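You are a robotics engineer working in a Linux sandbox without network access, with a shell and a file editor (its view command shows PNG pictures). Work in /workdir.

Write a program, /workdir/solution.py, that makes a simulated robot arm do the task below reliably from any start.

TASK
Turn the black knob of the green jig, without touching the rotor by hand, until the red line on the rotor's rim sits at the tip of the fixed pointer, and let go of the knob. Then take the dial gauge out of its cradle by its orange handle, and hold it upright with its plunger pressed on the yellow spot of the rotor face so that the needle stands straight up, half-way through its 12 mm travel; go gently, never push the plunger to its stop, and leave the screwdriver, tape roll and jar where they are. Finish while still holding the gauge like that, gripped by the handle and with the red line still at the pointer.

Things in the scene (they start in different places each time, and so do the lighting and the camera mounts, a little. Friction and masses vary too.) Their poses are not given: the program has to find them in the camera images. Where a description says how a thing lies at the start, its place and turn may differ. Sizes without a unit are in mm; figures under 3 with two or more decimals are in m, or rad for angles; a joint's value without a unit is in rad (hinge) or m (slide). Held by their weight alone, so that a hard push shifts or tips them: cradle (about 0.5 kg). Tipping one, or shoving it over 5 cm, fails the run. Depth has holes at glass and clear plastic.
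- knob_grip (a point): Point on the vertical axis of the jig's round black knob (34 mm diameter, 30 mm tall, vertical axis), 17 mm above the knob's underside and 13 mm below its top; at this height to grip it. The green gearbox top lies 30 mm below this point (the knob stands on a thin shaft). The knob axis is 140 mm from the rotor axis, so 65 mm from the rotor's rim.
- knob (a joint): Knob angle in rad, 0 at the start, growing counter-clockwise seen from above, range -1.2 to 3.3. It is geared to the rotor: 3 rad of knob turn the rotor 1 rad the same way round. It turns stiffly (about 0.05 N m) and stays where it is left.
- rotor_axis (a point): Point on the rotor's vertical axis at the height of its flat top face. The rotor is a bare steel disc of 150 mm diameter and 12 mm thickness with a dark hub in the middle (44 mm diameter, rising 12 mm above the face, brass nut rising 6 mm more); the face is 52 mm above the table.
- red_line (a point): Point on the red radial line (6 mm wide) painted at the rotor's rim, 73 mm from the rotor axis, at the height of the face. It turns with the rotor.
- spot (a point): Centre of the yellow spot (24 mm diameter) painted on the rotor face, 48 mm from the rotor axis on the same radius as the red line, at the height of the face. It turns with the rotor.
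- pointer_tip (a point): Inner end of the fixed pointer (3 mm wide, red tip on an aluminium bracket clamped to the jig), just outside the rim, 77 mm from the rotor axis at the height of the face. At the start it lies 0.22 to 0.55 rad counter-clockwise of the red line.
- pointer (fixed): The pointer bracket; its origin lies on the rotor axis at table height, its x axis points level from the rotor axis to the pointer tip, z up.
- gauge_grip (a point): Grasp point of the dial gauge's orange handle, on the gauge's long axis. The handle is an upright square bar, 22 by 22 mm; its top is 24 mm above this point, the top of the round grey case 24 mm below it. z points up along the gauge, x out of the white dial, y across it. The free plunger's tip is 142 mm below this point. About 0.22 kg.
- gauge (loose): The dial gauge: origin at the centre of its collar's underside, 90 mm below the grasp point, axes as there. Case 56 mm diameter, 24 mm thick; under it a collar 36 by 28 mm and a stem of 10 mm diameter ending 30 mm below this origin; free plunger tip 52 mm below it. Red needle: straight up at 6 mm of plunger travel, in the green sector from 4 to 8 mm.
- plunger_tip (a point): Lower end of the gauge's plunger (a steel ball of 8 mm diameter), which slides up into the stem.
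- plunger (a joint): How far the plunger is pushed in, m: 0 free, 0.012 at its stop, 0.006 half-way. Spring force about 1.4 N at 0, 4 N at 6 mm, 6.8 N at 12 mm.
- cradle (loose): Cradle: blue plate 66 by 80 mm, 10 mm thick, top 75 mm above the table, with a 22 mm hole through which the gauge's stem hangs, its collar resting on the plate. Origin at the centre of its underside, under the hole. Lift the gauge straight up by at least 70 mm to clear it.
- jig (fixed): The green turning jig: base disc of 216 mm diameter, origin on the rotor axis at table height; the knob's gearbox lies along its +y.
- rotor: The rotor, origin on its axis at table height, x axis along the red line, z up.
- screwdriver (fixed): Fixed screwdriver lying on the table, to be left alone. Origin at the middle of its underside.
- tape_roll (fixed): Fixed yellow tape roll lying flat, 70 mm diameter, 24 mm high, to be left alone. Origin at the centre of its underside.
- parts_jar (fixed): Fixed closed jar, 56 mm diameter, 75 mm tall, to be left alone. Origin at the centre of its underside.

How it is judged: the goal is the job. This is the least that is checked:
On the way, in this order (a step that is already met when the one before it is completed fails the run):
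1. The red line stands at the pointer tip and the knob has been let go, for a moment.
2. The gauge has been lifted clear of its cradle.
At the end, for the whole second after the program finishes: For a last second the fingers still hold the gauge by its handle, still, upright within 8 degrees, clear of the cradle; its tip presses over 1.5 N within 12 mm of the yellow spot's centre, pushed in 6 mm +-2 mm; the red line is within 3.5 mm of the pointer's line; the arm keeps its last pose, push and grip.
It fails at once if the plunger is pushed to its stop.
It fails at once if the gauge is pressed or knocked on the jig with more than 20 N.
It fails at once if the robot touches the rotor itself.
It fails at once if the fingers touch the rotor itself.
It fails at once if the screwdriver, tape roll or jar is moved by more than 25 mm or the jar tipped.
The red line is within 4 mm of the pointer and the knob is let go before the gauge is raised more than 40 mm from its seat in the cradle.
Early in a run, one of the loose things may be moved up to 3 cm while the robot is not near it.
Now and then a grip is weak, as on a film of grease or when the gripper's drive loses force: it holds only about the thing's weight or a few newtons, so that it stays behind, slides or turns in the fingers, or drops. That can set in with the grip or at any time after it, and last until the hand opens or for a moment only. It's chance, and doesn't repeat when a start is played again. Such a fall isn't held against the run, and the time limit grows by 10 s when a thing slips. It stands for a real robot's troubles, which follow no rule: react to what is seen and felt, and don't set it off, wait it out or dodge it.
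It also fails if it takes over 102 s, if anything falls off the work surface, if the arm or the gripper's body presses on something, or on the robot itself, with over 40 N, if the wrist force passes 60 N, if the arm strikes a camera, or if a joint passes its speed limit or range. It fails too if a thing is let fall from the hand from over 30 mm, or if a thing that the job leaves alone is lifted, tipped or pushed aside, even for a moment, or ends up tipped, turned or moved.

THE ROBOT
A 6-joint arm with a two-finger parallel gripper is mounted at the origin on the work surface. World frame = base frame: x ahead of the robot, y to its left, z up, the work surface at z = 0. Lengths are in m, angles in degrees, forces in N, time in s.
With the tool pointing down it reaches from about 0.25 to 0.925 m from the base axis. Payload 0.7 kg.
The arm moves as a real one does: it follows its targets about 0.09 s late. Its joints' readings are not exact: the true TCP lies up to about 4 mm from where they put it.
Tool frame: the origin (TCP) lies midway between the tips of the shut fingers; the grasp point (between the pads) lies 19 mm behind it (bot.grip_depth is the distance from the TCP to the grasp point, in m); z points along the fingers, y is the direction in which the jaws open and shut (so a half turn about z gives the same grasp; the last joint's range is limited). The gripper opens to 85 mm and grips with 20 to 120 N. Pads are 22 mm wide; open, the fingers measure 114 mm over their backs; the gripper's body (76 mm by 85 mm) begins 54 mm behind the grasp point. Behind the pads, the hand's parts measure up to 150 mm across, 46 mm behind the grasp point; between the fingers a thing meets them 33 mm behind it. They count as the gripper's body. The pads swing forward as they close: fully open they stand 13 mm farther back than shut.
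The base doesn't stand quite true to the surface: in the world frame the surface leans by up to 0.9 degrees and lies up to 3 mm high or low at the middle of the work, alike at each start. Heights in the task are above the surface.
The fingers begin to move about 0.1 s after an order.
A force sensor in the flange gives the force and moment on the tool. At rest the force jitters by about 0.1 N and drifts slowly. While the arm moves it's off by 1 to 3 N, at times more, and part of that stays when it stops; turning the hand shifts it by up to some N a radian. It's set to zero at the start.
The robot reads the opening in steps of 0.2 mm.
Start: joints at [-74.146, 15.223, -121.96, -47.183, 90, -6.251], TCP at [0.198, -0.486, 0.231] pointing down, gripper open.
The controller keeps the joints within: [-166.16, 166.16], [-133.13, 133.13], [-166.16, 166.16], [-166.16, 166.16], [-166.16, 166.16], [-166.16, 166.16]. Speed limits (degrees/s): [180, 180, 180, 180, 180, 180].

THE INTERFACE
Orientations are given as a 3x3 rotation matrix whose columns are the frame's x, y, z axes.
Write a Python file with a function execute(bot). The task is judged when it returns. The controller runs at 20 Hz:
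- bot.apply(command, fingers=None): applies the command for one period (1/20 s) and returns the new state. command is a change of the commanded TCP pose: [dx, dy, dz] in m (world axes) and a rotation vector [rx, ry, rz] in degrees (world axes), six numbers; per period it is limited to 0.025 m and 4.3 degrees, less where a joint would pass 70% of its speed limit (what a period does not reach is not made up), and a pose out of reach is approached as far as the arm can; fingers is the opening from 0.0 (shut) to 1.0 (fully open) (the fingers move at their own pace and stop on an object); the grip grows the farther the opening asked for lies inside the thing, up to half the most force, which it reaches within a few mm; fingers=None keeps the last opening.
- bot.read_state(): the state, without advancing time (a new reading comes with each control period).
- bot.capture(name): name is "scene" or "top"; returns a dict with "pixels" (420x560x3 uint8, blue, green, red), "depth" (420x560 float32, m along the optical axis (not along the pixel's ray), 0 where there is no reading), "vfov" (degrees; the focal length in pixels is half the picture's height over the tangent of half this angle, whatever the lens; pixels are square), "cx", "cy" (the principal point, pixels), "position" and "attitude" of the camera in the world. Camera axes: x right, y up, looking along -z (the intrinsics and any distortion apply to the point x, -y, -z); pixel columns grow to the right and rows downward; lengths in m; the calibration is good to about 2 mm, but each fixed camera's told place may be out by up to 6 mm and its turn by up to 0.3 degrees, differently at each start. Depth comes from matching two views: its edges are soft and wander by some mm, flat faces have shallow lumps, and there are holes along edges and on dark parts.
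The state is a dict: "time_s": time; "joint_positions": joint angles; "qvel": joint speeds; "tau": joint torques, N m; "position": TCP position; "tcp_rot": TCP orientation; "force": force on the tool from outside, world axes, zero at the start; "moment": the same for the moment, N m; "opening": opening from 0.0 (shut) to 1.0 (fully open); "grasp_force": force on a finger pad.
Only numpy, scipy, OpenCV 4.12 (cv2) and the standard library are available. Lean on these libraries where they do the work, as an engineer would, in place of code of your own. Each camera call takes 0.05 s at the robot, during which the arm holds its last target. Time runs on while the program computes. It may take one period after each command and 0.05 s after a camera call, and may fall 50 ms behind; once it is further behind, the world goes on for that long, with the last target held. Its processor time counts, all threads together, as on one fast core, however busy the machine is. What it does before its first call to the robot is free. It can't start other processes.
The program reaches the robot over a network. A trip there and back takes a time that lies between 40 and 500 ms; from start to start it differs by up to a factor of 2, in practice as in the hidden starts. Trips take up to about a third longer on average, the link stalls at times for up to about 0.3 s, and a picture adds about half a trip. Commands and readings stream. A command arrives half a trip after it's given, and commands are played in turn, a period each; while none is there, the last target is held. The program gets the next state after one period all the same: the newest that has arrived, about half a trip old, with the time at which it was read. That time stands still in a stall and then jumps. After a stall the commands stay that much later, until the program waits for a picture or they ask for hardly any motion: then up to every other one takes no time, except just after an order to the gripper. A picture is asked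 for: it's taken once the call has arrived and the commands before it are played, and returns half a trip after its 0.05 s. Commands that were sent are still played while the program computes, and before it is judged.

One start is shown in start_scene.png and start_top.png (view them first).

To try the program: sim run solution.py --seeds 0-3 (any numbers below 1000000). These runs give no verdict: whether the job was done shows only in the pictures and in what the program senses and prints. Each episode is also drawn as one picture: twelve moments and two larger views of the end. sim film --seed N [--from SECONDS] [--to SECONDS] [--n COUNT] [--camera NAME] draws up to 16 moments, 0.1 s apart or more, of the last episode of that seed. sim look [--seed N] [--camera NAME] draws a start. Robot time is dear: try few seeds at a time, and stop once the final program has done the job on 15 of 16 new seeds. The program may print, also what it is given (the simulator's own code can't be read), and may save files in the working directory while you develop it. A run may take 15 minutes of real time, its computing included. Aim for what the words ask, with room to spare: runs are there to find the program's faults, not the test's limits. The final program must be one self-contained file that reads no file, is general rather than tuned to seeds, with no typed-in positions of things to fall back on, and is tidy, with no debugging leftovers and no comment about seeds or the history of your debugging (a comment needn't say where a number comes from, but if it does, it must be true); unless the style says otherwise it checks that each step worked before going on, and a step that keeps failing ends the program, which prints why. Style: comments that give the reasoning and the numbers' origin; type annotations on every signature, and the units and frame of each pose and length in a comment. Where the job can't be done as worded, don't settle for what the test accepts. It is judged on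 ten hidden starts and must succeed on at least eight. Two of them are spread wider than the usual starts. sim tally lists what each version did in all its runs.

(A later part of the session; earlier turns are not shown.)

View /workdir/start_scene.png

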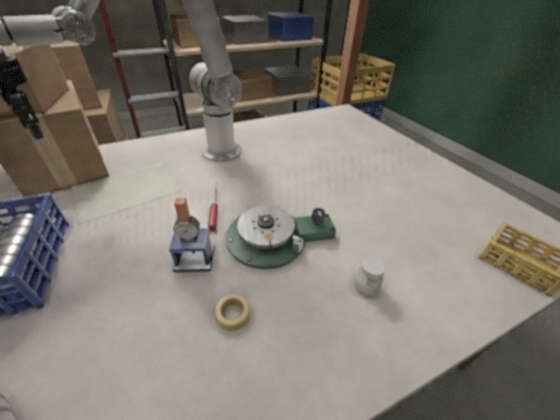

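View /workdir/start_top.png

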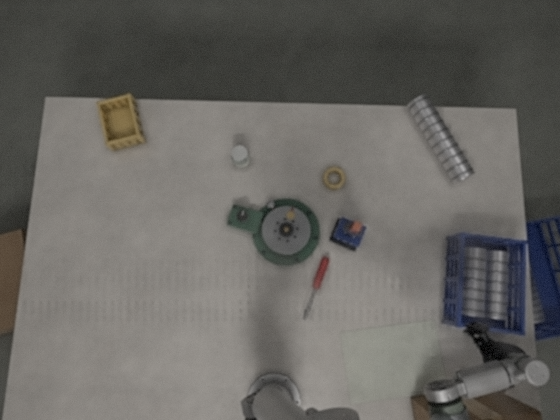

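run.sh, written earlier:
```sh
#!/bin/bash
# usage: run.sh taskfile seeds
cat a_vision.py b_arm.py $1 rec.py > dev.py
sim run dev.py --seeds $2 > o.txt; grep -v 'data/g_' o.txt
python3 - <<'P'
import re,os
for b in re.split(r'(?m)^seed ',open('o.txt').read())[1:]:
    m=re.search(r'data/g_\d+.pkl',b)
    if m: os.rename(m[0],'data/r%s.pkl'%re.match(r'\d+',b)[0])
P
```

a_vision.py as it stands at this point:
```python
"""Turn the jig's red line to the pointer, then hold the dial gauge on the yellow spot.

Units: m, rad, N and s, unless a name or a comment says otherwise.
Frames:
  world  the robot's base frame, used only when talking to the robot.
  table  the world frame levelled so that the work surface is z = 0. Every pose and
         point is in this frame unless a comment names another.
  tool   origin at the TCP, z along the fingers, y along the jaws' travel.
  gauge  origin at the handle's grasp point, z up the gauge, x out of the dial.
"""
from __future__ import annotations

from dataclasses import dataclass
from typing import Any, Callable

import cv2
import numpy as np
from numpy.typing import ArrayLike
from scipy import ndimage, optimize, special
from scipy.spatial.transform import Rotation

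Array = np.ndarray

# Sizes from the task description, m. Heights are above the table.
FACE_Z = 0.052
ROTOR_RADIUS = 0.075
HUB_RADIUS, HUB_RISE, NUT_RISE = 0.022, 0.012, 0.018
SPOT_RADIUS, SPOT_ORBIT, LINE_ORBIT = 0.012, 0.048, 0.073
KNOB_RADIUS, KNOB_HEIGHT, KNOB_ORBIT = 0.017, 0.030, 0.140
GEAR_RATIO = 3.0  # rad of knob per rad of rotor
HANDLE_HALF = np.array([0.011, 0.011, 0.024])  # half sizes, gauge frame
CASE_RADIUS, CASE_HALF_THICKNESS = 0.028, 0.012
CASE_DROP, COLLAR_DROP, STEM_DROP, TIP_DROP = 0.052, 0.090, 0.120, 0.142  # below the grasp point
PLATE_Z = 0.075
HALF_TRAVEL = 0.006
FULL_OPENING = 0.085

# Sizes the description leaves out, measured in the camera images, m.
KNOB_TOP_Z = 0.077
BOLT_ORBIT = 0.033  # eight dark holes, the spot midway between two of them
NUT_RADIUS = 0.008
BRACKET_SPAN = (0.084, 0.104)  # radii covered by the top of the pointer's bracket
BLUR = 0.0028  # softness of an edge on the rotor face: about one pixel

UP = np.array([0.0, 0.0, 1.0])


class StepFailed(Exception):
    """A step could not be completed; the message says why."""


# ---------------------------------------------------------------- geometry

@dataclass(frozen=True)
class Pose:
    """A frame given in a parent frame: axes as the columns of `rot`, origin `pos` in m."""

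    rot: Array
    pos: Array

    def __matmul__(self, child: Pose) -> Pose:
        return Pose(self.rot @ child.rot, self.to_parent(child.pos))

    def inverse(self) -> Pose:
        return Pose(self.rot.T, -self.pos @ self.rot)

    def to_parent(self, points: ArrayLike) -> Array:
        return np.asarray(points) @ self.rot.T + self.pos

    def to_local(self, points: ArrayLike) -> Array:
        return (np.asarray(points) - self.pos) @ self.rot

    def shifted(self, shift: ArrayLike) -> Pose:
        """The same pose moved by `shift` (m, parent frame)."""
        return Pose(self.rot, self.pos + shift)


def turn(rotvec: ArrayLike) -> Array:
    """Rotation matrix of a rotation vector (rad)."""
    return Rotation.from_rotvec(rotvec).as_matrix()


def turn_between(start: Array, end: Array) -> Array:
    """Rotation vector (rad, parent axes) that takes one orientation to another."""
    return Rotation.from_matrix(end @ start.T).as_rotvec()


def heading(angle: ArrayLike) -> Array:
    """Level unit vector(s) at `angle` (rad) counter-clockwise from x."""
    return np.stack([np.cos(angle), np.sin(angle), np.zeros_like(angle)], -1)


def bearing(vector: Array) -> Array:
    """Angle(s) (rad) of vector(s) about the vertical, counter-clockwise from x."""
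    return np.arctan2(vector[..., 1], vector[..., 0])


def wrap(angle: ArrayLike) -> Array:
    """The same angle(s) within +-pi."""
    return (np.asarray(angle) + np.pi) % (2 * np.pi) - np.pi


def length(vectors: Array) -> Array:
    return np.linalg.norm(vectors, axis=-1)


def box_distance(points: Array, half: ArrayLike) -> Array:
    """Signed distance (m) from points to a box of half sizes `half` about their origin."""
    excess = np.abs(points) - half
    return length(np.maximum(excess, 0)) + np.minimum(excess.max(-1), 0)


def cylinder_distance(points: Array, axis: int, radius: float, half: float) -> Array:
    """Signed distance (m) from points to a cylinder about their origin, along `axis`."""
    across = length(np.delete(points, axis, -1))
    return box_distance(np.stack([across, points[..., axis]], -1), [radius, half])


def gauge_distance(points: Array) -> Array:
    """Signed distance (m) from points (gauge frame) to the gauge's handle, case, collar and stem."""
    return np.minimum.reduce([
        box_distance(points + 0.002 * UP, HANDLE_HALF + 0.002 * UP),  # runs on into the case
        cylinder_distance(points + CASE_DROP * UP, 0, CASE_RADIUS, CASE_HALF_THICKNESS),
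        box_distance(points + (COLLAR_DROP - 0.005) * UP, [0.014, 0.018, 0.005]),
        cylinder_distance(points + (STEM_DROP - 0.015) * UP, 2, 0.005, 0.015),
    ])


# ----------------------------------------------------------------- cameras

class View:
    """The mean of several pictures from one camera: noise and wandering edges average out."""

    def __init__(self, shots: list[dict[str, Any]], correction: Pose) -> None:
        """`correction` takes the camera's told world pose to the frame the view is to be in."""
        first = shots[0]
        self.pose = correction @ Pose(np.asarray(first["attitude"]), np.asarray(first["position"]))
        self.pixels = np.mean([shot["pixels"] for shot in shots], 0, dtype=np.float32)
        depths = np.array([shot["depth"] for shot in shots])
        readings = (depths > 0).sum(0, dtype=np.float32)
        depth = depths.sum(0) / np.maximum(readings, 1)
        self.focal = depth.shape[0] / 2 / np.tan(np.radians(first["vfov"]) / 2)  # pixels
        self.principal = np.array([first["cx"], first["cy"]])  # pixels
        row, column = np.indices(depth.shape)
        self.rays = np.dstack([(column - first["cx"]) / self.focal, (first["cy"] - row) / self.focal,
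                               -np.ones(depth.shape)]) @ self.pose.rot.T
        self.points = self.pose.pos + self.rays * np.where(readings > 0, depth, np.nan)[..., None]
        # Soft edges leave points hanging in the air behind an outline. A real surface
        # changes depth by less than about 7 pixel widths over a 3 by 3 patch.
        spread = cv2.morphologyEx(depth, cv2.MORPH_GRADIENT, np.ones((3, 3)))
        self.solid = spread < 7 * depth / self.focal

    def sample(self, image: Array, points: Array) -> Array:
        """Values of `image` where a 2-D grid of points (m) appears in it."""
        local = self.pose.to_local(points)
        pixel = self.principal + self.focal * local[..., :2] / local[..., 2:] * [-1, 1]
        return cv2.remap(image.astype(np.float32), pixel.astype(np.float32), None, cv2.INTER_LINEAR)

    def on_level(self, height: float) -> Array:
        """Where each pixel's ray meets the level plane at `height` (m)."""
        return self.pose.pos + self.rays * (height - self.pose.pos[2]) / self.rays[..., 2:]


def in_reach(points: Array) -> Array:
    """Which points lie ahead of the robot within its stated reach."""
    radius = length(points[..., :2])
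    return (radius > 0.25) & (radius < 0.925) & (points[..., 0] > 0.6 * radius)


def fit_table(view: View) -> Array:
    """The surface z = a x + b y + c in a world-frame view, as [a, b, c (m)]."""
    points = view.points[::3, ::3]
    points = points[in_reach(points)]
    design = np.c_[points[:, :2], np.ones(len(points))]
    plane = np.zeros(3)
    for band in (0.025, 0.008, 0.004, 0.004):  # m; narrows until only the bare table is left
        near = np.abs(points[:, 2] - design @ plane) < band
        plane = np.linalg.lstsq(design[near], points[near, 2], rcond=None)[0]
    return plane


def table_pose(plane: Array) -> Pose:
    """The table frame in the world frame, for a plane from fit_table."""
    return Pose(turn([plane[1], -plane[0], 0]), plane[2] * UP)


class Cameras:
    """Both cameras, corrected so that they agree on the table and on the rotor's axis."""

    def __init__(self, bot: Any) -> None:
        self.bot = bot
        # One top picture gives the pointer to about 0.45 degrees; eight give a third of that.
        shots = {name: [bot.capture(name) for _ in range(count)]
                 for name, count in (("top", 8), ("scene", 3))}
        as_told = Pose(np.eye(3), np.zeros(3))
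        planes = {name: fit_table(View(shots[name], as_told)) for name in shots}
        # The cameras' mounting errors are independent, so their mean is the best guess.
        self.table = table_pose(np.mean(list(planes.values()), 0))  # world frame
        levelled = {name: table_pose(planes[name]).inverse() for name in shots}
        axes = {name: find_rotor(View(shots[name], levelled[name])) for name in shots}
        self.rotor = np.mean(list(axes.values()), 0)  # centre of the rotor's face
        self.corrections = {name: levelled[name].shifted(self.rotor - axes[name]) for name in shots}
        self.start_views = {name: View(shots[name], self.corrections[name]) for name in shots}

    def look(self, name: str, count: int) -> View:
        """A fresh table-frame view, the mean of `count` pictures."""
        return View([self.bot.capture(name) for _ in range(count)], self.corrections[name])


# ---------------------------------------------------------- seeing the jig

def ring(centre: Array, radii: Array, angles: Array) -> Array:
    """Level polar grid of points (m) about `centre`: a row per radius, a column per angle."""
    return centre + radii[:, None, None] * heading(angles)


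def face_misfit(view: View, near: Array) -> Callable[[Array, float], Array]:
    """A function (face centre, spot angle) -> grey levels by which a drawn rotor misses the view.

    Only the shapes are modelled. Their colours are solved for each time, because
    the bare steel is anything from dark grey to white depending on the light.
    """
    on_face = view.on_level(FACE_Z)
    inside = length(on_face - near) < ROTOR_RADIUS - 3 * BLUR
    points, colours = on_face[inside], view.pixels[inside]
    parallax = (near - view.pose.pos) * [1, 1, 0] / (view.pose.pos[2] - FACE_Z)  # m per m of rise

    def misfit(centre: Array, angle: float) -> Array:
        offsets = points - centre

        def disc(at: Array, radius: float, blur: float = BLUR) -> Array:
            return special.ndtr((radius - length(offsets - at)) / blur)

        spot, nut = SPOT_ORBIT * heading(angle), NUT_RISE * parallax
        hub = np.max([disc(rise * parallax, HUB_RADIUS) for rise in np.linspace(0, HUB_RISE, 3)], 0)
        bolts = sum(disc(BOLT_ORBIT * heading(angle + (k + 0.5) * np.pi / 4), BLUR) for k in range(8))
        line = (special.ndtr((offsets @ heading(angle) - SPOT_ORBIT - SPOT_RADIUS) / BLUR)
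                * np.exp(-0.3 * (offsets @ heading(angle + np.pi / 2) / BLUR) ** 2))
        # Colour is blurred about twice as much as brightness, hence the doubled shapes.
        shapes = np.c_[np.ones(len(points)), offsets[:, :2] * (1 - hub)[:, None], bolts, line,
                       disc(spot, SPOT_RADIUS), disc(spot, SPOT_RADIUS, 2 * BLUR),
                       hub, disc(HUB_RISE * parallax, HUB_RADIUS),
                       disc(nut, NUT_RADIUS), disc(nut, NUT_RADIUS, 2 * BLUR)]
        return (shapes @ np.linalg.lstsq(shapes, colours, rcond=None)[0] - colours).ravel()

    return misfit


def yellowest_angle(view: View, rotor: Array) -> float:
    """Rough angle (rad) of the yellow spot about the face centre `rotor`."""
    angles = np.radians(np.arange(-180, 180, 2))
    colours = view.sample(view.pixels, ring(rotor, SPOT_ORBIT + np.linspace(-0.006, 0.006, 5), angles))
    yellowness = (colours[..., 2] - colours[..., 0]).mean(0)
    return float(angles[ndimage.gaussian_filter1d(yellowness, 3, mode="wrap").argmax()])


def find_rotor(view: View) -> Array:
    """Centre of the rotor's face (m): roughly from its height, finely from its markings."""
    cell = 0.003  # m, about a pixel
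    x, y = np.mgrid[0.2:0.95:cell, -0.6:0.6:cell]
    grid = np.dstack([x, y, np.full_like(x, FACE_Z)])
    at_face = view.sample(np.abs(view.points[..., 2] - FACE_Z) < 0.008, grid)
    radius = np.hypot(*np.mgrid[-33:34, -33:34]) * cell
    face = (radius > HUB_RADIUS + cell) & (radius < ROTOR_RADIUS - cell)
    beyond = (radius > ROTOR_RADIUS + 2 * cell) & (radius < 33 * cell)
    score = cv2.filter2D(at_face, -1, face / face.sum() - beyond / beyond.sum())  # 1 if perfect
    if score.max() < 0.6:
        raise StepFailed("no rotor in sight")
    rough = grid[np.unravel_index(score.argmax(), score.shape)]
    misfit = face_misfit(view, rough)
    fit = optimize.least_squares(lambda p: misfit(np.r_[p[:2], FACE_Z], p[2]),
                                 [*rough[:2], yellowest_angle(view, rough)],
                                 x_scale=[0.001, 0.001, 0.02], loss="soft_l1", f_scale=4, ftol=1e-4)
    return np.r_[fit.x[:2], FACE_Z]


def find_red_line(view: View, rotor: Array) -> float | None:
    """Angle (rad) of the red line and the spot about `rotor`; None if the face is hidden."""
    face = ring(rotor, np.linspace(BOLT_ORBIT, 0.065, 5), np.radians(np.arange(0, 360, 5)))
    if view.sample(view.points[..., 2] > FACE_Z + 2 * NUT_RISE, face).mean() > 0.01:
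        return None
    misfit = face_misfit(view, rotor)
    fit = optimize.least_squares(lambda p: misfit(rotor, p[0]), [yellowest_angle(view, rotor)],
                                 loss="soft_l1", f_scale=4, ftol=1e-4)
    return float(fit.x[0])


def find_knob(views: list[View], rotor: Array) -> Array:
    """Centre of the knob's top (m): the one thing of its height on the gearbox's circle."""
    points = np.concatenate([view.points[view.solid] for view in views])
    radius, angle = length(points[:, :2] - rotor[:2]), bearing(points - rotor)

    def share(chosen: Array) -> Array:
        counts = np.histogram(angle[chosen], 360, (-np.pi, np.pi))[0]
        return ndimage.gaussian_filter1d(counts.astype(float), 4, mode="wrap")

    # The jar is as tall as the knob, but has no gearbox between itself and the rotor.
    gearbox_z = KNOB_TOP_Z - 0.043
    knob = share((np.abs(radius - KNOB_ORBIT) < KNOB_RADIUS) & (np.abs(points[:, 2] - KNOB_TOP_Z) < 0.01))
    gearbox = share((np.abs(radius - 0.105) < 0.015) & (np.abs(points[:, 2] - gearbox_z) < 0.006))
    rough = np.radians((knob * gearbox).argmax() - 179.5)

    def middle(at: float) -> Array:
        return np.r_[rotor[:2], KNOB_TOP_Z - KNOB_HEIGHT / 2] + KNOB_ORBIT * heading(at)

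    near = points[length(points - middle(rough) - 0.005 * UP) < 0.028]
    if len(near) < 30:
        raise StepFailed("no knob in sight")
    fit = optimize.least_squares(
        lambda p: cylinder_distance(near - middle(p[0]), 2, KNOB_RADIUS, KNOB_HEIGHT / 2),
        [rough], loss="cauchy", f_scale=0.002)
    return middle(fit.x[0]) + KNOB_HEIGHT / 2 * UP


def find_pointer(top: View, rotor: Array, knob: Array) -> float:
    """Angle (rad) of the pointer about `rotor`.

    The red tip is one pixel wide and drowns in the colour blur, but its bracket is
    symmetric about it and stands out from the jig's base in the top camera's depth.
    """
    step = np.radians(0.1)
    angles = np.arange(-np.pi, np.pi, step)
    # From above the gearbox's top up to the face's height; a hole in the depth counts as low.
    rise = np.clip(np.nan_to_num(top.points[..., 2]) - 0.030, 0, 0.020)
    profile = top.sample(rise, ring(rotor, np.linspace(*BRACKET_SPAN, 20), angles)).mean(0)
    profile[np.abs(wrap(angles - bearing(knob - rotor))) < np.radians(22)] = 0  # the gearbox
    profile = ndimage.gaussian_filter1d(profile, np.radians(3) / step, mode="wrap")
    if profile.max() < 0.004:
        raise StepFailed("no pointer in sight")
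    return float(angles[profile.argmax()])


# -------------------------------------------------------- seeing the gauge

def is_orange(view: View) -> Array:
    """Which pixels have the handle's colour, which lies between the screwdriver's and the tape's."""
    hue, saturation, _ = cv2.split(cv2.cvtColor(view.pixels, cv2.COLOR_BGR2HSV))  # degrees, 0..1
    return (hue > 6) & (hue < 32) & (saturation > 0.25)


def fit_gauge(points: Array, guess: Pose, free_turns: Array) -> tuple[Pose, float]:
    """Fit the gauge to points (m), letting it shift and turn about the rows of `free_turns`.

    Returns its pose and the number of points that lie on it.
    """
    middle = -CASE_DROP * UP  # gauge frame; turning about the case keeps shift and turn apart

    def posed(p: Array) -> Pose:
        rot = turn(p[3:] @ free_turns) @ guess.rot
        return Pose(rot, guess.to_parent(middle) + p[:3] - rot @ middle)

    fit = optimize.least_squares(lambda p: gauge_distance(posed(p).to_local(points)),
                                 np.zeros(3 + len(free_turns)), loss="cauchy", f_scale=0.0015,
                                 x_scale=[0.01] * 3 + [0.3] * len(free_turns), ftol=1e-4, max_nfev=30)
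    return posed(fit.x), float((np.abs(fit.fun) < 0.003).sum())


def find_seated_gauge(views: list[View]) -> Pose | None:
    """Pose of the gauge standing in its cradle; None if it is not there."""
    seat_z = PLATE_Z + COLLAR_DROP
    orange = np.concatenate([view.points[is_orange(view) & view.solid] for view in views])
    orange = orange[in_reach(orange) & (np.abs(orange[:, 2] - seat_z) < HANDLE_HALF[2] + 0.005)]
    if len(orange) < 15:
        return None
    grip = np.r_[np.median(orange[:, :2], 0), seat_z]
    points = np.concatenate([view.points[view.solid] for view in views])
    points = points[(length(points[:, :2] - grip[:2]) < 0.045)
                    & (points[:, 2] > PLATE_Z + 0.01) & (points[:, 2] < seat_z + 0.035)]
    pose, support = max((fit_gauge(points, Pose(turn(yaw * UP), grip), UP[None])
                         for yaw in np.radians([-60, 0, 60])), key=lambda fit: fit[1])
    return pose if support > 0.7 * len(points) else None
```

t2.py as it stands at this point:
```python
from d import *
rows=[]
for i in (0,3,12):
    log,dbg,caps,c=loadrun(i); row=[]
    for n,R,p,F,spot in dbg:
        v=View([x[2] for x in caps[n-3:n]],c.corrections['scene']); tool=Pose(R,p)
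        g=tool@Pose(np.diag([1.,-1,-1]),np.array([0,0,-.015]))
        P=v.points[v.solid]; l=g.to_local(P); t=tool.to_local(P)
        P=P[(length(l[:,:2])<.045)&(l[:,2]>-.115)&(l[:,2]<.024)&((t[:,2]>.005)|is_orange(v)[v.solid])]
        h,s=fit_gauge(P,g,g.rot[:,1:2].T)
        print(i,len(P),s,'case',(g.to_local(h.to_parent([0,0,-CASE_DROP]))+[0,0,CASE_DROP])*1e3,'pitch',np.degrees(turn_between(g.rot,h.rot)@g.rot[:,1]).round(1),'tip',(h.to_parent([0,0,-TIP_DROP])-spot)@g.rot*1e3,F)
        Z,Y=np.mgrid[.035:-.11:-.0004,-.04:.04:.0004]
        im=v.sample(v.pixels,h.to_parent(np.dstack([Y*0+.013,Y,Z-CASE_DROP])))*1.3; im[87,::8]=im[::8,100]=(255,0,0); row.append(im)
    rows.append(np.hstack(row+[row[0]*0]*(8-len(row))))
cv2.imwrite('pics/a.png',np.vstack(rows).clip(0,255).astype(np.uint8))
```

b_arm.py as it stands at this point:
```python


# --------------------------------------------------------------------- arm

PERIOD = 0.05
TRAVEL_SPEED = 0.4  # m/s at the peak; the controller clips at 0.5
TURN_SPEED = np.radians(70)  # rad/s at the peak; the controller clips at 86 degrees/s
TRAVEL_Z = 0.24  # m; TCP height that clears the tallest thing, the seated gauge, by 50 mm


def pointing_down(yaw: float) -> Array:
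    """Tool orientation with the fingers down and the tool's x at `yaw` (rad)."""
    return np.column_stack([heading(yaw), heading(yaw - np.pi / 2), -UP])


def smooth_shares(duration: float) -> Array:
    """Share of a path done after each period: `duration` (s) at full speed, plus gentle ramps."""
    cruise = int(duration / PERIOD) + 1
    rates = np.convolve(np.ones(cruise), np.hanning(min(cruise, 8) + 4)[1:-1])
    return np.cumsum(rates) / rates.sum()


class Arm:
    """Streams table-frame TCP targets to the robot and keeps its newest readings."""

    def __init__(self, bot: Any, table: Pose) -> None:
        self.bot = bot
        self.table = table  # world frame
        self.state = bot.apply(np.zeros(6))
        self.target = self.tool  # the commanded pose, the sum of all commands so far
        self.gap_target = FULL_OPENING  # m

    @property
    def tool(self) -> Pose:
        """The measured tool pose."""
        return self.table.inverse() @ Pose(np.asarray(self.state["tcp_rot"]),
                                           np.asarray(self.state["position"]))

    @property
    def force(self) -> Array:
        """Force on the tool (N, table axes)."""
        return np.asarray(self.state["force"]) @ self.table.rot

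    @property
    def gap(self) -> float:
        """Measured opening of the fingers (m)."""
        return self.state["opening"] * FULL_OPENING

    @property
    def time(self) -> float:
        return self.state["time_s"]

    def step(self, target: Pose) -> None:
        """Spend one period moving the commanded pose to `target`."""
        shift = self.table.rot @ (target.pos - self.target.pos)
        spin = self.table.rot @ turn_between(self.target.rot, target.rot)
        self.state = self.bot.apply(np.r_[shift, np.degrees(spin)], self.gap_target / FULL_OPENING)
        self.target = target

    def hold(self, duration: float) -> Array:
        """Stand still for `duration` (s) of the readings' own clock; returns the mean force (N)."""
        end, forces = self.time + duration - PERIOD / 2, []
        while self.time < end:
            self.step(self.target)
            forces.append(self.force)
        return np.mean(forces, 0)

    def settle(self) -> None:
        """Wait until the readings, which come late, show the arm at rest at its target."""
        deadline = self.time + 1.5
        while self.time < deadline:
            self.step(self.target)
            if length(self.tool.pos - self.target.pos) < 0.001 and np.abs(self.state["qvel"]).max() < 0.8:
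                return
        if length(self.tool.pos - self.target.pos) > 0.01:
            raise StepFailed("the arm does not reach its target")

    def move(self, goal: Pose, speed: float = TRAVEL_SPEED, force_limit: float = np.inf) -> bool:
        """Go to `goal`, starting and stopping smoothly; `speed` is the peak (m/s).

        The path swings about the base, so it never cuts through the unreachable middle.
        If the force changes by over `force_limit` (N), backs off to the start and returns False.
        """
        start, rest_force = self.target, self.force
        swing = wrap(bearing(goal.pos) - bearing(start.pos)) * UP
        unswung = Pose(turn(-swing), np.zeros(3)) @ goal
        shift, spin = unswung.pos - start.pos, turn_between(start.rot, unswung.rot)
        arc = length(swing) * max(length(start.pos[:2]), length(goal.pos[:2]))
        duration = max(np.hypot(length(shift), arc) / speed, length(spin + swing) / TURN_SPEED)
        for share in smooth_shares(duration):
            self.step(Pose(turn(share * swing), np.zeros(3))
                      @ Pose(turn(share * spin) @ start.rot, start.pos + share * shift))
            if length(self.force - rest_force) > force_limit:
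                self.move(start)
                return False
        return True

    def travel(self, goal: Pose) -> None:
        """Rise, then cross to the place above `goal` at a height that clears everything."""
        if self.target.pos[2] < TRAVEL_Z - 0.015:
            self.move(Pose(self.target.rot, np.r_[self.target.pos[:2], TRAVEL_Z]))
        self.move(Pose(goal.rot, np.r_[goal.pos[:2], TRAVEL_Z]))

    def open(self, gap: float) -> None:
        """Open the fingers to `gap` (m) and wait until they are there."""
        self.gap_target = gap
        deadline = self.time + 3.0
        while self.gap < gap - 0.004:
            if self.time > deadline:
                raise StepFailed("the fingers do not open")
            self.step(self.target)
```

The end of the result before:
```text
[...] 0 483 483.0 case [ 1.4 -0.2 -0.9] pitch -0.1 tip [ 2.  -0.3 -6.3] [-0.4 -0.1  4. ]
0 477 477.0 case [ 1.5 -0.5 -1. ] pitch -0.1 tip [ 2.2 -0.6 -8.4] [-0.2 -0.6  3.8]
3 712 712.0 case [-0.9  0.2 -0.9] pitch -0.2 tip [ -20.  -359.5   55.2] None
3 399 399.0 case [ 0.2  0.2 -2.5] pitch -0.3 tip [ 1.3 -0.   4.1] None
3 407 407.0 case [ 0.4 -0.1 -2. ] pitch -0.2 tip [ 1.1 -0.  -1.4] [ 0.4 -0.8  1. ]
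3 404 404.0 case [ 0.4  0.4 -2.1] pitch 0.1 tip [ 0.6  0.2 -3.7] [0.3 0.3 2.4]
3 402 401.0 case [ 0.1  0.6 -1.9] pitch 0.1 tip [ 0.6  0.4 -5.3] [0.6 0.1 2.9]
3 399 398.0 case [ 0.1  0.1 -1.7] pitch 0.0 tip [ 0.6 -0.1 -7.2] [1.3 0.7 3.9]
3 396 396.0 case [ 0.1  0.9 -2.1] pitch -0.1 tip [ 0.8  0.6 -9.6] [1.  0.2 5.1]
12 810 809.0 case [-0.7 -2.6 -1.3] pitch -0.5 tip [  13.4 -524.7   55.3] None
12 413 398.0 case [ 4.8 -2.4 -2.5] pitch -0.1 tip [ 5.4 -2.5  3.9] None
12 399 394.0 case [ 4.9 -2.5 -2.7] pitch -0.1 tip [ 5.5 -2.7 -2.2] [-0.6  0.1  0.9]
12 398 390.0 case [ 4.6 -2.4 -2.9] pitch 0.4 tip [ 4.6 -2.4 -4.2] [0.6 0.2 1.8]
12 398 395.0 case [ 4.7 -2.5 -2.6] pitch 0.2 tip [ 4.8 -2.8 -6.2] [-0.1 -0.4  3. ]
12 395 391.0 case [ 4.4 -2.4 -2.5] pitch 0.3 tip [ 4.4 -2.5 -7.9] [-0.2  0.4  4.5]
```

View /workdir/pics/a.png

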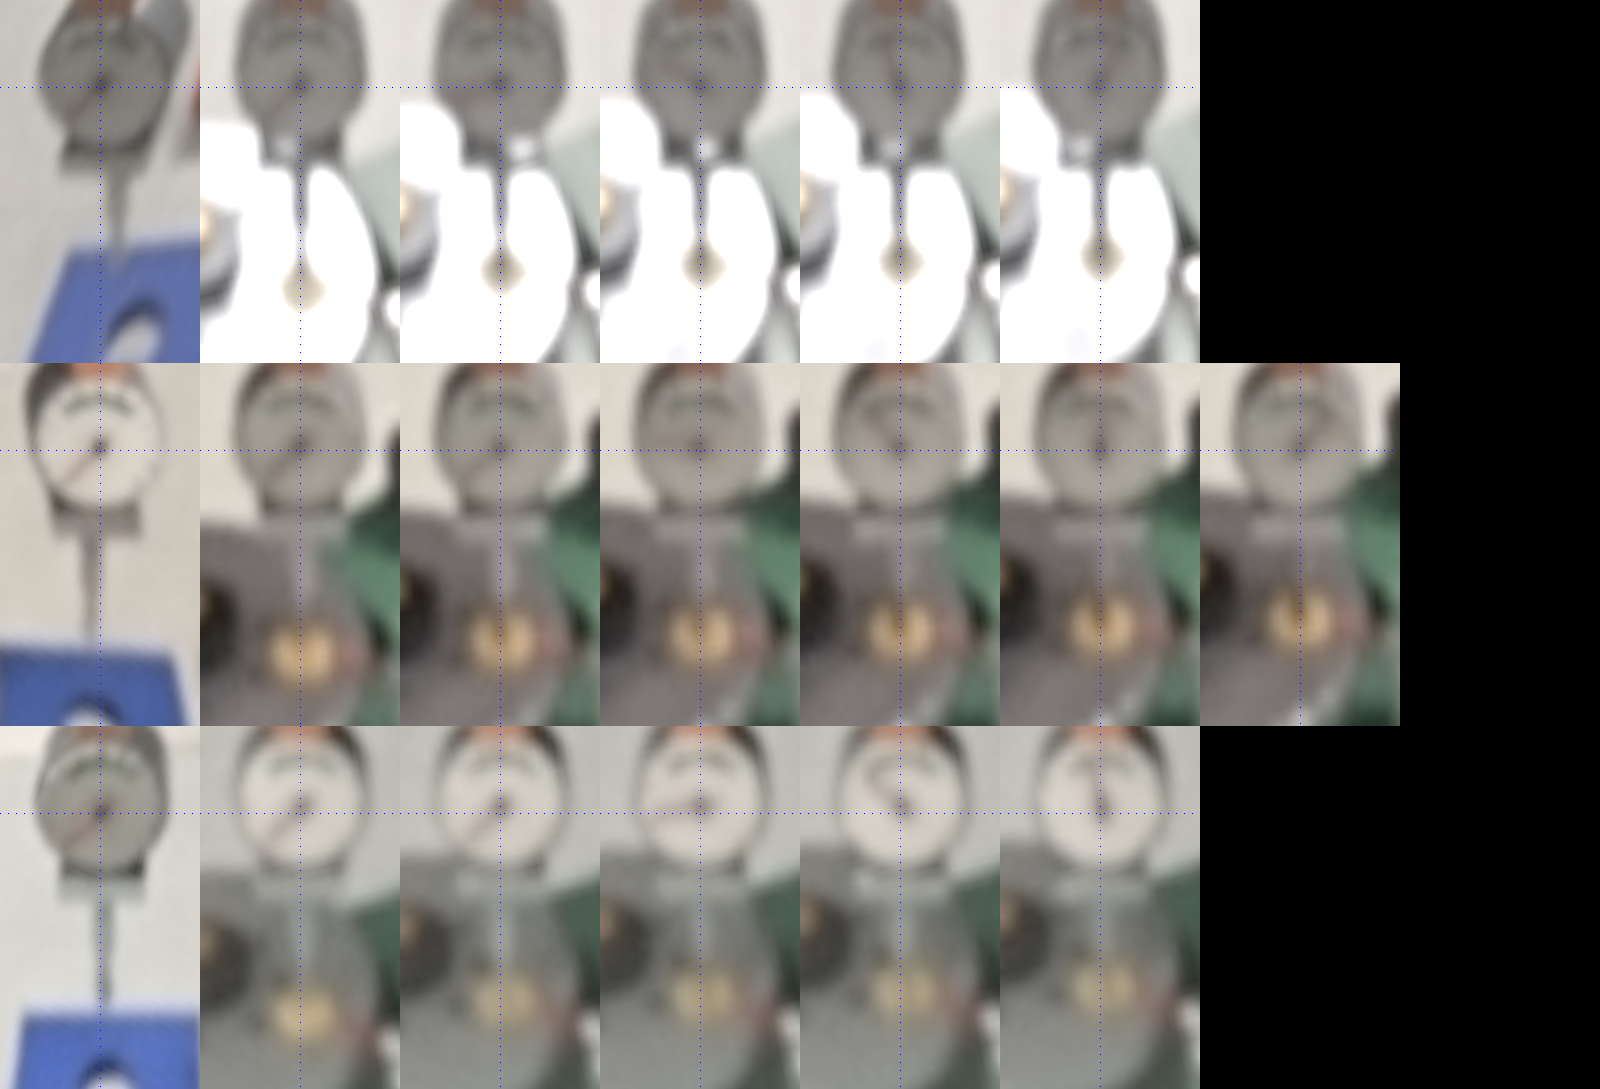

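```bash
cd /workdir; cat >> a_vision.py <<'E'


def find_held_gauge(view: View, tool: Pose, expected: Pose) -> Pose | None:
    """Pose of the gauge in the fingers; None if it is not seen there.

    Between flat pads it can slide and swing about the jaws' axis, but not turn otherwise.
    """
    points, orange = view.points[view.solid], is_orange(view)[view.solid]
    in_tool = tool.to_local(points)
    points = points[(length(points - expected.to_parent(-CASE_DROP * UP)) < 0.07)
                    & (np.abs(in_tool[:, 1]) < CASE_RADIUS + 0.01)
                    & ((in_tool[:, 2] > 0.006) | orange)  # not the fingers
                    & (points[:, 2] > KNOB_TOP_Z + 0.008)]  # nor the cradle or the jig
    if len(points) < 80:
        return None
    jaws = tool.rot[:, 1]
    for slide, swing in ((0, 0), (0.02, 0), (0.01, 0.4), (0.01, -0.4)):  # m, rad
        guess = Pose(turn(swing * jaws) @ expected.rot, expected.pos - slide * UP)
        pose, support = fit_gauge(points, guess, jaws[None])
        if support > 0.85 * len(points):
            return pose
    return None


def read_needle(view: View, gauge: Pose) -> float | None:
    """Plunger travel (m) shown on the dial; None if no needle stands out."""
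    if gauge.to_local(view.pose.pos)[0] < 0.4 * length(view.pose.pos - gauge.pos):
        return None  # the dial is turned away
    # The red needle is darkest in blue and green; the logarithm takes out the lighting.
    shade = -np.log(view.pixels[..., :2].mean(-1) + 1)
    y, z = np.mgrid[-0.003:0.003:13j, -0.003:0.003:13j]
    near_middle = np.dstack([np.full_like(y, NEEDLE_X), y, z - CASE_DROP])  # gauge frame
    pivot = near_middle.reshape(-1, 3)[view.sample(shade, gauge.to_parent(near_middle)).argmax()]
    # Look between the dark pivot and the green sector; angles run clockwise from straight up.
    angles = np.radians(np.arange(-180, 180, 2))
    spokes = np.stack([np.zeros_like(angles), np.sin(angles), np.cos(angles)], -1)
    grid = pivot + np.linspace(0.007, 0.014, 8)[:, None, None] * spokes
    profile = view.sample(shade, gauge.to_parent(grid)).mean(0)
    ridge = (ndimage.gaussian_filter1d(profile, 4, mode="wrap")
             - ndimage.gaussian_filter1d(profile, 16, mode="wrap"))
    angle = angles[ridge.argmax()]
    if ridge.max() < 1.5 * ridge[np.abs(wrap(angles - angle)) > np.radians(40)].max():
        return None
    return float(HALF_TRAVEL * (1 + angle / NEEDLE_SWEEP))
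E
python3 - <<'E'
s=open('a_vision.py').read()
s=s.replace('''BLUR = 0.0028''','''NEEDLE_X = 0.015  # the needle's plane, gauge frame
NEEDLE_SWEEP = np.radians(135)  # rad from the free needle to straight up
BLUR = 0.0028''')
open('a_vision.py','w').write(s)
s=open('t2.py').read()
s=s.replace("@g.rot*1e3,F)","@g.rot*1e3,F,read_needle(v,find_held_gauge(v,tool,g)))")
open('t2.py','w').write(s)
E
python3 t2.py | cut -d t -f3-
cat > c_task.py <<'E'


# ----------------------------------------------------------------- the job

APPROACH_GAP = 0.058  # m; 12 mm to spare beside the knob, and the fingers' backs miss the rotor
FIRM_GRIP = 0.010  # m by which the opening is ordered inside a thing for the full grip force
KNOB_GRIP_DEPTH = 0.022  # m of TCP below the knob's top: the fingertips stay above the rotor's face
HANDLE_GRIP_DEPTH = 0.015  # m of TCP below the grasp point: the fingertips miss the case by 9 mm
LINE_TOLERANCE = 0.0013 / LINE_ORBIT  # rad; leaves 2.2 of the 3.5 mm allowed for measuring error
CARRY_Z = PLATE_Z + 0.033  # m; height of the free tip in transit, clear even if the gauge slides
BUMP_FORCE = 12.0  # N; well over the sensor's error on a straight move
TRIES = 4


class GripLost(Exception):
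    """The gauge has to be gripped afresh; the message says why."""


class Job:
    """The steps of the task, and what they have learnt about the scene."""

    def __init__(self, bot: Any) -> None:
        self.cameras = Cameras(bot)
        top, scene = self.cameras.start_views["top"], self.cameras.start_views["scene"]
        self.rotor = self.cameras.rotor
        self.knob = find_knob([top, scene], self.rotor)
        self.pointer = find_pointer(top, self.rotor, self.knob)  # rad
        self.line = find_red_line(top, self.rotor)  # rad
        # The slanting scene camera misreads the line by a steady degree or two.
        self.scene_line_bias = find_red_line(scene, self.rotor) - self.line  # rad
        self.scene_camera = scene.pose.pos
        self.arm = Arm(bot, self.cameras.table)
        self.aside = self.arm.target  # where it starts, the arm hides nothing from either camera
        self.in_hand = Pose(np.eye(3), np.zeros(3))  # the gauge in the tool frame, once gripped

    def report(self, message: str) -> None:
        print(f"{self.arm.time:5.1f} s  {message}")

    def reach(self, goal: Pose, run_in: float) -> None:
        """Bring the open hand to `goal`, feeling its way down the last `run_in` (m)."""
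        self.arm.gap_target = APPROACH_GAP
        self.arm.travel(goal)
        if goal.pos[2] + run_in < TRAVEL_Z - 0.005:
            self.arm.move(goal.shifted(run_in * UP))
        self.arm.settle()
        if not self.arm.move(goal, 0.05, BUMP_FORCE):
            raise StepFailed("the hand met something on its way down")
        self.arm.settle()

    # Step 1: the knob.

    def feel_for_knob(self) -> float:
        """Close until a finger touches; returns the knob's offset (m) from the target along the jaws."""
        arm = self.arm
        rest_force, jaws = arm.hold(0.15), arm.target.rot[:, 1]
        deadline, last_time, push = arm.time + 4.0, -np.inf, 0.0
        while abs(push) < 3.0 and arm.gap > 2 * KNOB_RADIUS and arm.time < deadline:
            # The touch is felt some 0.25 s late and the arm is about 10 N/mm stiff, so
            # close slowly, and not at all while the link stalls.
            if arm.time > last_time:
                arm.gap_target = max(arm.gap_target - 0.011 * PERIOD, 2 * KNOB_RADIUS - 0.002)
            last_time = arm.time
            arm.step(arm.target)
            push = (arm.force - rest_force) @ jaws
        arm.gap_target = APPROACH_GAP
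        flex = (arm.tool.pos - arm.target.pos) @ jaws
        return float(flex + np.sign(push) * max(arm.gap / 2 - KNOB_RADIUS, 0))

    def knob_grip(self) -> Pose:
        """Tool pose on the knob from which the turn still needed straddles the wrist's mid-range."""
        yaw = bearing(self.knob) - GEAR_RATIO * self.line_error() / 2
        return Pose(pointing_down(yaw), self.knob - KNOB_GRIP_DEPTH * UP)

    def centre_on_knob(self) -> None:
        """Find the knob's axis by touch, in two directions at right angles.

        Cameras and joints together are out by several mm, which a stiff arm would turn
        into tens of N on a fixed shaft. The shift found corrects all later moves too.
        """
        arm, grip = self.arm, self.knob_grip()
        across = Pose(turn(np.pi / 2 * UP) @ grip.rot, grip.pos)
        self.reach(across, KNOB_GRIP_DEPTH + 0.01)
        for jaws in (across.rot[:, 1], grip.rot[:, 1]):
            shift = self.feel_for_knob() * jaws
            arm.move(Pose(grip.rot, arm.target.pos + shift), 0.03)
            arm.settle()
        self.report(f"knob felt {1000 * length(arm.target.pos - grip.pos):.1f} mm from where it was seen")
        arm.rename_position(grip.pos)

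    def line_error(self) -> float:
        """How far (rad) the rotor has yet to turn counter-clockwise."""
        return float(wrap(self.pointer - self.line))

    def twist_knob(self) -> None:
        """Grip the knob, turn it by what the red line lacks, and let go."""
        arm, angle = self.arm, GEAR_RATIO * self.line_error()
        if not arm.grip(2 * KNOB_RADIUS):
            raise StepFailed("the fingers closed without meeting the knob")
        start = arm.target.rot
        for share in smooth_shares(abs(angle) / np.radians(55)):
            # Turning shifts the force reading by up to 15 N, so relieve the shaft by
            # following the arm's flex instead, beyond its ordinary 0.5 mm of tracking error.
            flex = (arm.tool.pos - arm.target.pos) * [1, 1, 0]
            flex *= 1 - 0.0005 / max(length(flex), 0.0005)
            arm.step(Pose(turn(share * angle * UP) @ start, arm.target.pos + 0.1 * flex))
        arm.settle()
        arm.open(APPROACH_GAP)

    def align_red_line(self) -> None:
        """Turn the red line to the pointer; ends with the arm aside and the result checked."""
        self.report(f"red line {np.degrees(self.line_error()):.1f} degrees short of the pointer")
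        self.centre_on_knob()
        for attempt in range(TRIES):
            self.twist_knob()
            # The arm hides the rotor from above, but the scene camera shows a slipped grip.
            self.line = find_red_line(self.cameras.look("scene", 2), self.rotor) - self.scene_line_bias
            if abs(self.line_error()) > 3 * LINE_TOLERANCE and attempt < 2:
                self.report(f"the knob slipped: {np.degrees(self.line_error()):.1f} degrees to go")
                self.arm.move(self.knob_grip())
                self.arm.settle()
                continue
            self.arm.travel(self.aside)
            self.line = find_red_line(self.cameras.look("top", 3), self.rotor)
            self.report(f"red line {1000 * LINE_ORBIT * self.line_error():+.1f} mm from the pointer")
            if abs(self.line_error()) < LINE_TOLERANCE:
                return
            self.reach(self.knob_grip(), KNOB_GRIP_DEPTH + 0.01)
        raise StepFailed("the red line does not come to the pointer")

    # Step 2: taking the gauge.

    def look_at_held_gauge(self, count: int) -> tuple[Pose, View]:
        """Measure the held gauge's pose from `count` pictures and update its place in the hand."""
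        self.arm.settle()
        view = self.cameras.look("scene", count)
        self.arm.hold(0.1)  # fresh readings
        gauge = find_held_gauge(view, self.arm.target, self.arm.target @ self.in_hand)
        if gauge is None or not self.arm.holds(2 * HANDLE_HALF[1]):
            raise GripLost("the gauge is not where the fingers should hold it")
        self.in_hand = self.arm.target.inverse() @ gauge
        return gauge, view

    def tool_for(self, rot: Array, tip: Array) -> Pose:
        """Tool pose that gives the held gauge the orientation `rot` and its free tip the place `tip`."""
        return Pose(rot, tip + TIP_DROP * rot[:, 2]) @ self.in_hand.inverse()

    def take_from_cradle(self, seat: Pose) -> None:
        """Grip the handle by its sides, which leaves the dial in view, and lift the gauge clear."""
        arm = self.arm
        facing = bearing(seat.pos) + wrap(2 * (bearing(seat.rot[:, 0]) - bearing(seat.pos))) / 2
        grip = Pose(pointing_down(facing), seat.pos - HANDLE_GRIP_DEPTH * UP)
        self.reach(grip, HANDLE_GRIP_DEPTH + HANDLE_HALF[2] + 0.01)
        self.in_hand = grip.inverse() @ seat
        if not arm.grip(2 * HANDLE_HALF[1]):
            raise GripLost("the fingers did not close squarely on the handle")
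        # Check once while the stem is still in its hole, where a bad grip costs nothing.
        for lift in (0.025, CARRY_Z + TIP_DROP - seat.pos[2]):
            if not arm.move(grip.shifted(lift * UP), 0.1, BUMP_FORCE):
                raise GripLost("the gauge caught on its cradle")
            gauge, _ = self.look_at_held_gauge(1)
            lag, swing = seat.pos[2] + lift - gauge.pos[2], length(turn_between(seat.rot, gauge.rot))
            if lag > 0.006 or swing > np.radians(5):
                raise GripLost(f"the gauge slid {1000 * lag:.0f} mm and swung "
                               f"{np.degrees(swing):.0f} degrees as it was lifted")
        self.report("gauge lifted clear of its cradle")

    def put_back(self, seat: Pose) -> None:
        """Lower the held gauge into its cradle again, where it had the pose `seat`."""
        arm = self.arm
        seated_tip = seat.to_parent(-TIP_DROP * UP)
        tip = (arm.target @ self.in_hand).to_parent(-TIP_DROP * UP)
        if tip[2] > PLATE_Z or length((tip - seated_tip)[:2]) > 0.05:  # out of its hole
            arm.move(arm.target.shifted(max(CARRY_Z - tip[2], 0) * UP), 0.1)
            arm.move(self.tool_for(seat.rot, np.r_[seated_tip[:2], CARRY_Z]), 0.25)
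            self.look_at_held_gauge(1)
            arm.move(self.tool_for(seat.rot, np.r_[seated_tip[:2], PLATE_Z + 0.005]), 0.1)
        if not arm.move(self.tool_for(seat.rot, seated_tip + 0.002 * UP), 0.04, BUMP_FORCE):
            raise StepFailed("the gauge does not go back into its cradle")
        arm.settle()

    # Step 3: measuring.

    def plunger_travel(self, view: View, gauge: Pose, push: float) -> float:
        """Plunger travel (m), given the upward `push` (N) on the gauge.

        The needle is by far the finest measure. The gauge's height and the spring's force,
        each good to about 1 mm, guard against misreading it and stand in if it is hidden.
        """
        by_height = FACE_Z - gauge.to_parent(-TIP_DROP * UP)[2] - FIT_SAG
        by_force = (push - SPRING_PRELOAD) / SPRING_RATE
        rough = (max(by_height, 0) + max(by_force, 0)) / 2
        needle = read_needle(view, gauge)
        self.report(f"travel by height {1000 * by_height:.1f} mm, by force {1000 * by_force:.1f} mm, by needle "
                    + ("unread" if needle is None else f"{1000 * needle:.1f} mm"))
        return needle if needle is not None and abs(needle - rough) < 0.0025 else rough

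    def press_on_spot(self) -> None:
        """Lower the gauge on the spot in ever smaller steps, looking after each, to half travel."""
        arm = self.arm
        spot = self.rotor + SPOT_ORBIT * heading(self.line)
        upright = turn(bearing(self.scene_camera - spot) * UP)  # the dial faces the camera
        arm.move(self.tool_for(upright, np.r_[spot[:2], CARRY_Z]), 0.25)
        free_force, good_looks, slips = arm.force, 0, 0
        for _ in range(14):
            expected = arm.target @ self.in_hand
            gauge, view = self.look_at_held_gauge(2)
            force, tip = arm.hold(0.2), gauge.to_parent(-TIP_DROP * UP)
            height, miss = tip[2] - FACE_Z, length((tip - spot)[:2])
            lean = np.arccos(min(gauge.rot[2, 2], 1.0))

            # One small slip is simply allowed for; more than that calls for a new grip.
            slide = gauge.pos[2] - expected.pos[2]
            if abs(slide) > (0.002 if height < 0.02 else 0.005):
                slips += 1
                self.report(f"the gauge moved {1000 * slide:+.1f} mm in the fingers")
            if slips > 1 or self.in_hand.pos[2] > 0.005:
                raise GripLost("the gauge keeps sliding in the fingers")

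            if height > 0.002:  # in the air: aim afresh and come down
                free_force, good_looks = force, 0
                next_height, speed = (0.012, 0.08) if height > 0.02 else (-0.004, 0.02)
                arm.move(self.tool_for(upright, spot + next_height * UP), speed, BUMP_FORCE)
            elif miss > SPOT_RADIUS / 2 or lean > np.radians(4):  # lift off rather than drag the rotor
                arm.move(arm.target.shifted((0.01 - height) * UP), 0.04)
            else:
                lack = HALF_TRAVEL - self.plunger_travel(view, gauge, (force - free_force)[2])
                good_looks = good_looks + 1 if abs(lack) < 0.0005 * (1 + good_looks) else 0
                if good_looks == 2:  # right, and steady from one look to the next
                    self.report(f"done: tip {1000 * miss:.1f} mm from the spot's centre, "
                                f"gauge leaning {np.degrees(lean):.1f} degrees")
                    return
                if not good_looks:
                    arm.move(arm.target.shifted(-min(lack, 0.004) * UP), 0.01)
        raise GripLost("the needle does not settle at half travel")

    def hold_gauge_on_spot(self) -> None:
        """Take the gauge and press it on the spot, gripping it afresh whenever the grip fails."""
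        for _ in range(TRIES):
            # Looked for only now, since the cradle may have been moved after the start.
            views = [self.cameras.look("top", 1), self.cameras.look("scene", 2)]
            seat = find_seated_gauge(views)
            if seat is None:
                raise StepFailed("the gauge is not in its cradle")
            try:
                self.take_from_cradle(seat)
                self.press_on_spot()
                return
            except GripLost as trouble:
                self.report(str(trouble))
            if self.arm.holds(2 * HANDLE_HALF[1]):
                with suppress(GripLost):  # if it drops on the way, the next look finds it
                    self.put_back(seat)
            self.arm.open(APPROACH_GAP)
            self.arm.travel(self.aside)
        raise StepFailed("the grip on the gauge keeps failing")


def execute(bot: Any) -> None:
    """Do the job; if a step keeps failing, stop and say why."""
    cv2.setNumThreads(1)  # every thread's processor time counts against the clock
    try:
        job = Job(bot)
        job.align_red_line()
        job.hold_gauge_on_spot()
    except StepFailed as failure:
        print(f"stopped: {failure}")
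E
python3 - <<'E'
s=open('a_vision.py').read()
s=s.replace("from dataclasses","from contextlib import suppress\nfrom dataclasses")
s=s.replace("HALF_TRAVEL = 0.006\n","HALF_TRAVEL = 0.006\nSPRING_PRELOAD, SPRING_RATE = 1.4, 450.0  # N, N/m\n")
s=s.replace("BLUR = 0.0028","FIT_SAG = 0.0015  # by how much the held gauge is fitted too low, judged by its needle\nBLUR = 0.0028")
s=s.replace('''-> float | None:
    """Angle (rad) of the red line and the spot about `rotor`; None if the face is hidden."""''','''-> float:
    """Angle (rad) of the red line and the spot about the face centre `rotor`."""''').replace('''> 0.01:
        return None
    misfit''','''> 0.05:
        raise StepFailed("the rotor's face is hidden")
    misfit''')
open('a_vision.py','w').write(s)
s=open('c_task.py').read()
l="FIRM_GRIP = 0.010  # m by which the opening is ordered inside a thing for the full grip force\n"
open('c_task.py','w').write(s.replace(l,''))
s=open('b_arm.py').read()
s=s.replace("TRAVEL_Z = 0.24",l+"TRAVEL_Z = 0.24")
s+='''
    def holds(self, width: float) -> bool:
        """Whether the fingers, ordered shut, are kept apart by something `width` (m) wide."""
        return self.gap_target < width and abs(self.gap - width) < 0.004

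    def grip(self, width: float) -> bool:
        """Close on a thing `width` (m) wide, slowly over the last 8 mm; returns whether it is held."""
        while self.gap_target > width - FIRM_GRIP:
            self.gap_target -= (0.08 if self.gap_target > width + 0.008 else 0.035) * PERIOD
            self.step(self.target)
        deadline = self.time + 1.5
        while not self.holds(width) and self.time < deadline:
            self.step(self.target)
        self.hold(0.3)  # the grip builds up, or the fingers pass on through empty air
        return self.holds(width)

    def rename_position(self, position: Array) -> None:
        """Shift the arm's idea of the table frame so that its present target is at `position`."""
        self.table = self.table @ Pose(np.eye(3), self.target.pos - position)
        self.target = Pose(self.target.rot, position)
'''
open('b_arm.py','w').write(s)
E
./run.sh c_task.py 4-11 | grep -v drawn
```

```text
ip [ 185.3 -314.7   55.9] None 4.4444444444443843e-05
ip [ 2.4 -1.2  5.2] None -4.444444444444518e-05
ip [ 2.2 -0.8 -2.3] [-0.2 -0.3  1.8] 0.0012888888888888887
ip [ 2.1 -1.1 -4.6] [-0.3 -0.4  3.4] 0.003422222222222222
ip [ 2.  -0.3 -6.3] [-0.4 -0.1  4. ] 0.005022222222222222
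ip [ 2.2 -0.6 -8.4] [-0.2 -0.6  3.8] 0.007333333333333334
ip [ -20.  -359.5   55.2] None 0.00013333333333333285
ip [ 1.3 -0.   4.1] None 4.4444444444443843e-05
ip [ 1.1 -0.  -1.4] [ 0.4 -0.8  1. ] 0.000577777777777778
ip [ 0.6  0.2 -3.7] [0.3 0.3 2.4] 0.0025333333333333336
ip [ 0.6  0.4 -5.3] [0.6 0.1 2.9] 0.004666666666666667
ip [ 0.6 -0.1 -7.2] [1.3 0.7 3.9] 0.006444444444444444
ip [ 0.8  0.6 -9.6] [1.  0.2 5.1] 0.0076
ip [  13.4 -524.7   55.3] None 4.4444444444443843e-05
ip [ 5.4 -2.5  3.9] None 0.00022222222222222188
ip [ 5.5 -2.7 -2.2] [-0.6  0.1  0.9] 4.4444444444443843e-05
ip [ 4.6 -2.4 -4.2] [0.6 0.2 1.8] 0.0018222222222222223
ip [ 4.8 -2.8 -6.2] [-0.1 -0.4  3. ] 0.0038666666666666663
ip [ 4.4 -2.5 -7.9] [-0.2  0.4  4.5] 0.005733333333333333
seed 4: ran (45.08 s, 0.37 s of it while the program computed)
  peaks (forces smoothed over 0.04 s; joint_speed as a share of its limit): {'wrist_N': 16.55, 'joint_speed': 0.38}
  printed:
      2.3 s  red line 39.4 degrees short of the pointer
     15.4 s  knob felt 2.3 mm from where it was seen
     25.6 s  red line -0.3 mm from the pointer
     34.5 s  gauge lifted clear of its cradle
     41.5 s  travel by height 2.2 mm, by force 3.0 mm, by needle 2.0 mm
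     43.0 s  travel by height 7.1 mm, by force 7.9 mm, by needle 6.0 mm
     43.7 s  travel by height 6.3 mm, by force 8.0 mm, by needle 6.1 mm
     43.7 s  done: tip 0.9 mm from the spot's centre, gauge leaning 0.6 degrees
seed 5: ran (47.95 s, 0.36 s of it while the program computed)
  peaks (forces smoothed over 0.04 s; joint_speed as a share of its limit): {'wrist_N': 19.01, 'joint_speed': 0.38}
  printed:
      3.1 s  red line 36.4 degrees short of the pointer
     15.8 s  knob felt 4.7 mm from where it was seen
     26.1 s  red line -0.2 mm from the pointer
     36.0 s  gauge lifted clear of its cradle
     44.2 s  travel by height 2.5 mm, by force 1.9 mm, by needle 3.2 mm
     45.7 s  travel by height 5.3 mm, by force 5.0 mm, by needle 6.1 mm
     46.5 s  travel by height 5.5 mm, by force 4.7 mm, by needle 6.1 mm
     46.5 s  done: tip 0.2 mm from the spot's centre, gauge leaning 0.1 degrees
seed 6: ran (48.53 s, 0.34 s of it while the program computed)
  peaks (forces smoothed over 0.04 s; joint_speed as a share of its limit): {'wrist_N': 16.61, 'joint_speed': 0.38}
  printed:
      3.0 s  red line 42.6 degrees short of the pointer
     15.6 s  knob felt 3.4 mm from where it was seen
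     25.9 s  red line +0.2 mm from the pointer
     35.5 s  gauge lifted clear of its cradle
     43.4 s  travel by height 1.7 mm, by force 1.9 mm, by needle 1.0 mm
     45.1 s  travel by height 5.8 mm, by force 4.9 mm, by needle 5.2 mm
     46.3 s  travel by height 6.2 mm, by force 6.1 mm, by needle 5.8 mm
     47.1 s  travel by height 5.9 mm, by force 6.4 mm, by needle 5.8 mm
     47.1 s  done: tip 2.0 mm from the spot's centre, gauge leaning 0.0 degrees
seed 7: ran (56.4 s, 0.52 s of it while the program computed)
  peaks (forces smoothed over 0.04 s; joint_speed as a share of its limit): {'wrist_N': 13.02, 'joint_speed': 0.38}
  printed:
      2.4 s  red line 50.6 degrees short of the pointer
     15.2 s  knob felt 2.3 mm from where it was seen
     24.6 s  red line +0.1 mm from the pointer
     32.3 s  the gauge slid 25 mm and swung 1 degrees as it was lifted
     44.8 s  gauge lifted clear of its cradle
     52.7 s  travel by height 1.9 mm, by force 2.3 mm, by needle 2.4 mm
     54.3 s  travel by height 5.4 mm, by force 7.3 mm, by needle 6.4 mm
     55.0 s  travel by height 5.3 mm, by force 7.0 mm, by needle 6.4 mm
     55.0 s  done: tip 1.3 mm from the spot's centre, gauge leaning 0.7 degrees
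seed 8: ran (43.05 s, 0.38 s of it while the program computed)
  peaks (forces smoothed over 0.04 s; joint_speed as a share of its limit): {'wrist_N': 16.15, 'joint_speed': 0.38}
  printed:
      2.2 s  red line 42.7 degrees short of the pointer
     13.9 s  knob felt 7.0 mm from where it was seen
     22.7 s  red line -0.1 mm from the pointer
     31.7 s  gauge lifted clear of its cradle
     39.4 s  travel by height 2.0 mm, by force 1.6 mm, by needle 2.9 mm
     41.0 s  travel by height 4.9 mm, by force 5.1 mm, by needle 5.6 mm
     41.6 s  travel by height 5.0 mm, by force 4.9 mm, by needle 5.6 mm
     41.6 s  done: tip 0.8 mm from the spot's centre, gauge leaning 0.6 degrees
seed 9: ran (46.57 s, 0.32 s of it while the program computed)
  peaks (forces smoothed over 0.04 s; joint_speed as a share of its limit): {'wrist_N': 11.68, 'joint_speed': 0.38}
  printed:
      2.8 s  red line 53.1 degrees short of the pointer
     15.2 s  knob felt 6.1 mm from where it was seen
     24.8 s  red line +0.0 mm from the pointer
     34.3 s  gauge lifted clear of its cradle
     42.7 s  travel by height 1.7 mm, by force 0.9 mm, by needle 1.8 mm
     44.3 s  travel by height 6.2 mm, by force 3.2 mm, by needle 5.6 mm
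     45.1 s  travel by height 5.1 mm, by force 3.2 mm, by needle 5.6 mm
     45.1 s  done: tip 0.7 mm from the spot's centre, gauge leaning 0.0 degrees
seed 10: ran (44.33 s, 0.33 s of it while the program computed)
  peaks (forces smoothed over 0.04 s; joint_speed as a share of its limit): {'wrist_N': 15.02, 'joint_speed': 0.38}
  printed:
      2.2 s  red line 51.5 degrees short of the pointer
     14.7 s  knob felt 4.3 mm from where it was seen
     25.1 s  red line -0.0 mm from the pointer
     33.9 s  gauge lifted clear of its cradle
     40.7 s  travel by height 2.3 mm, by force 2.3 mm, by needle 1.5 mm
     42.3 s  travel by height 5.5 mm, by force 5.9 mm, by needle 5.7 mm
     42.9 s  travel by height 5.9 mm, by force 6.0 mm, by needle 5.8 mm
     42.9 s  done: tip 0.9 mm from the spot's centre, gauge leaning 0.5 degrees
seed 11: ran (47.07 s, 0.39 s of it while the program computed)
  peaks (forces smoothed over 0.04 s; joint_speed as a share of its limit): {'wrist_N': 17.84, 'joint_speed': 0.38}
  printed:
      3.1 s  red line 38.1 degrees short of the pointer
     16.0 s  knob felt 3.3 mm from where it was seen
     25.9 s  red line -0.0 mm from the pointer
     35.9 s  gauge lifted clear of its cradle
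     43.1 s  travel by height 2.6 mm, by force 3.5 mm, by needle 2.3 mm
     44.8 s  travel by height 5.7 mm, by force 7.0 mm, by needle 5.8 mm
     45.6 s  travel by height 6.0 mm, by force 6.3 mm, by needle 5.9 mm
     45.6 s  done: tip 0.6 mm from the spot's centre, gauge leaning 0.1 degrees
8 run
```

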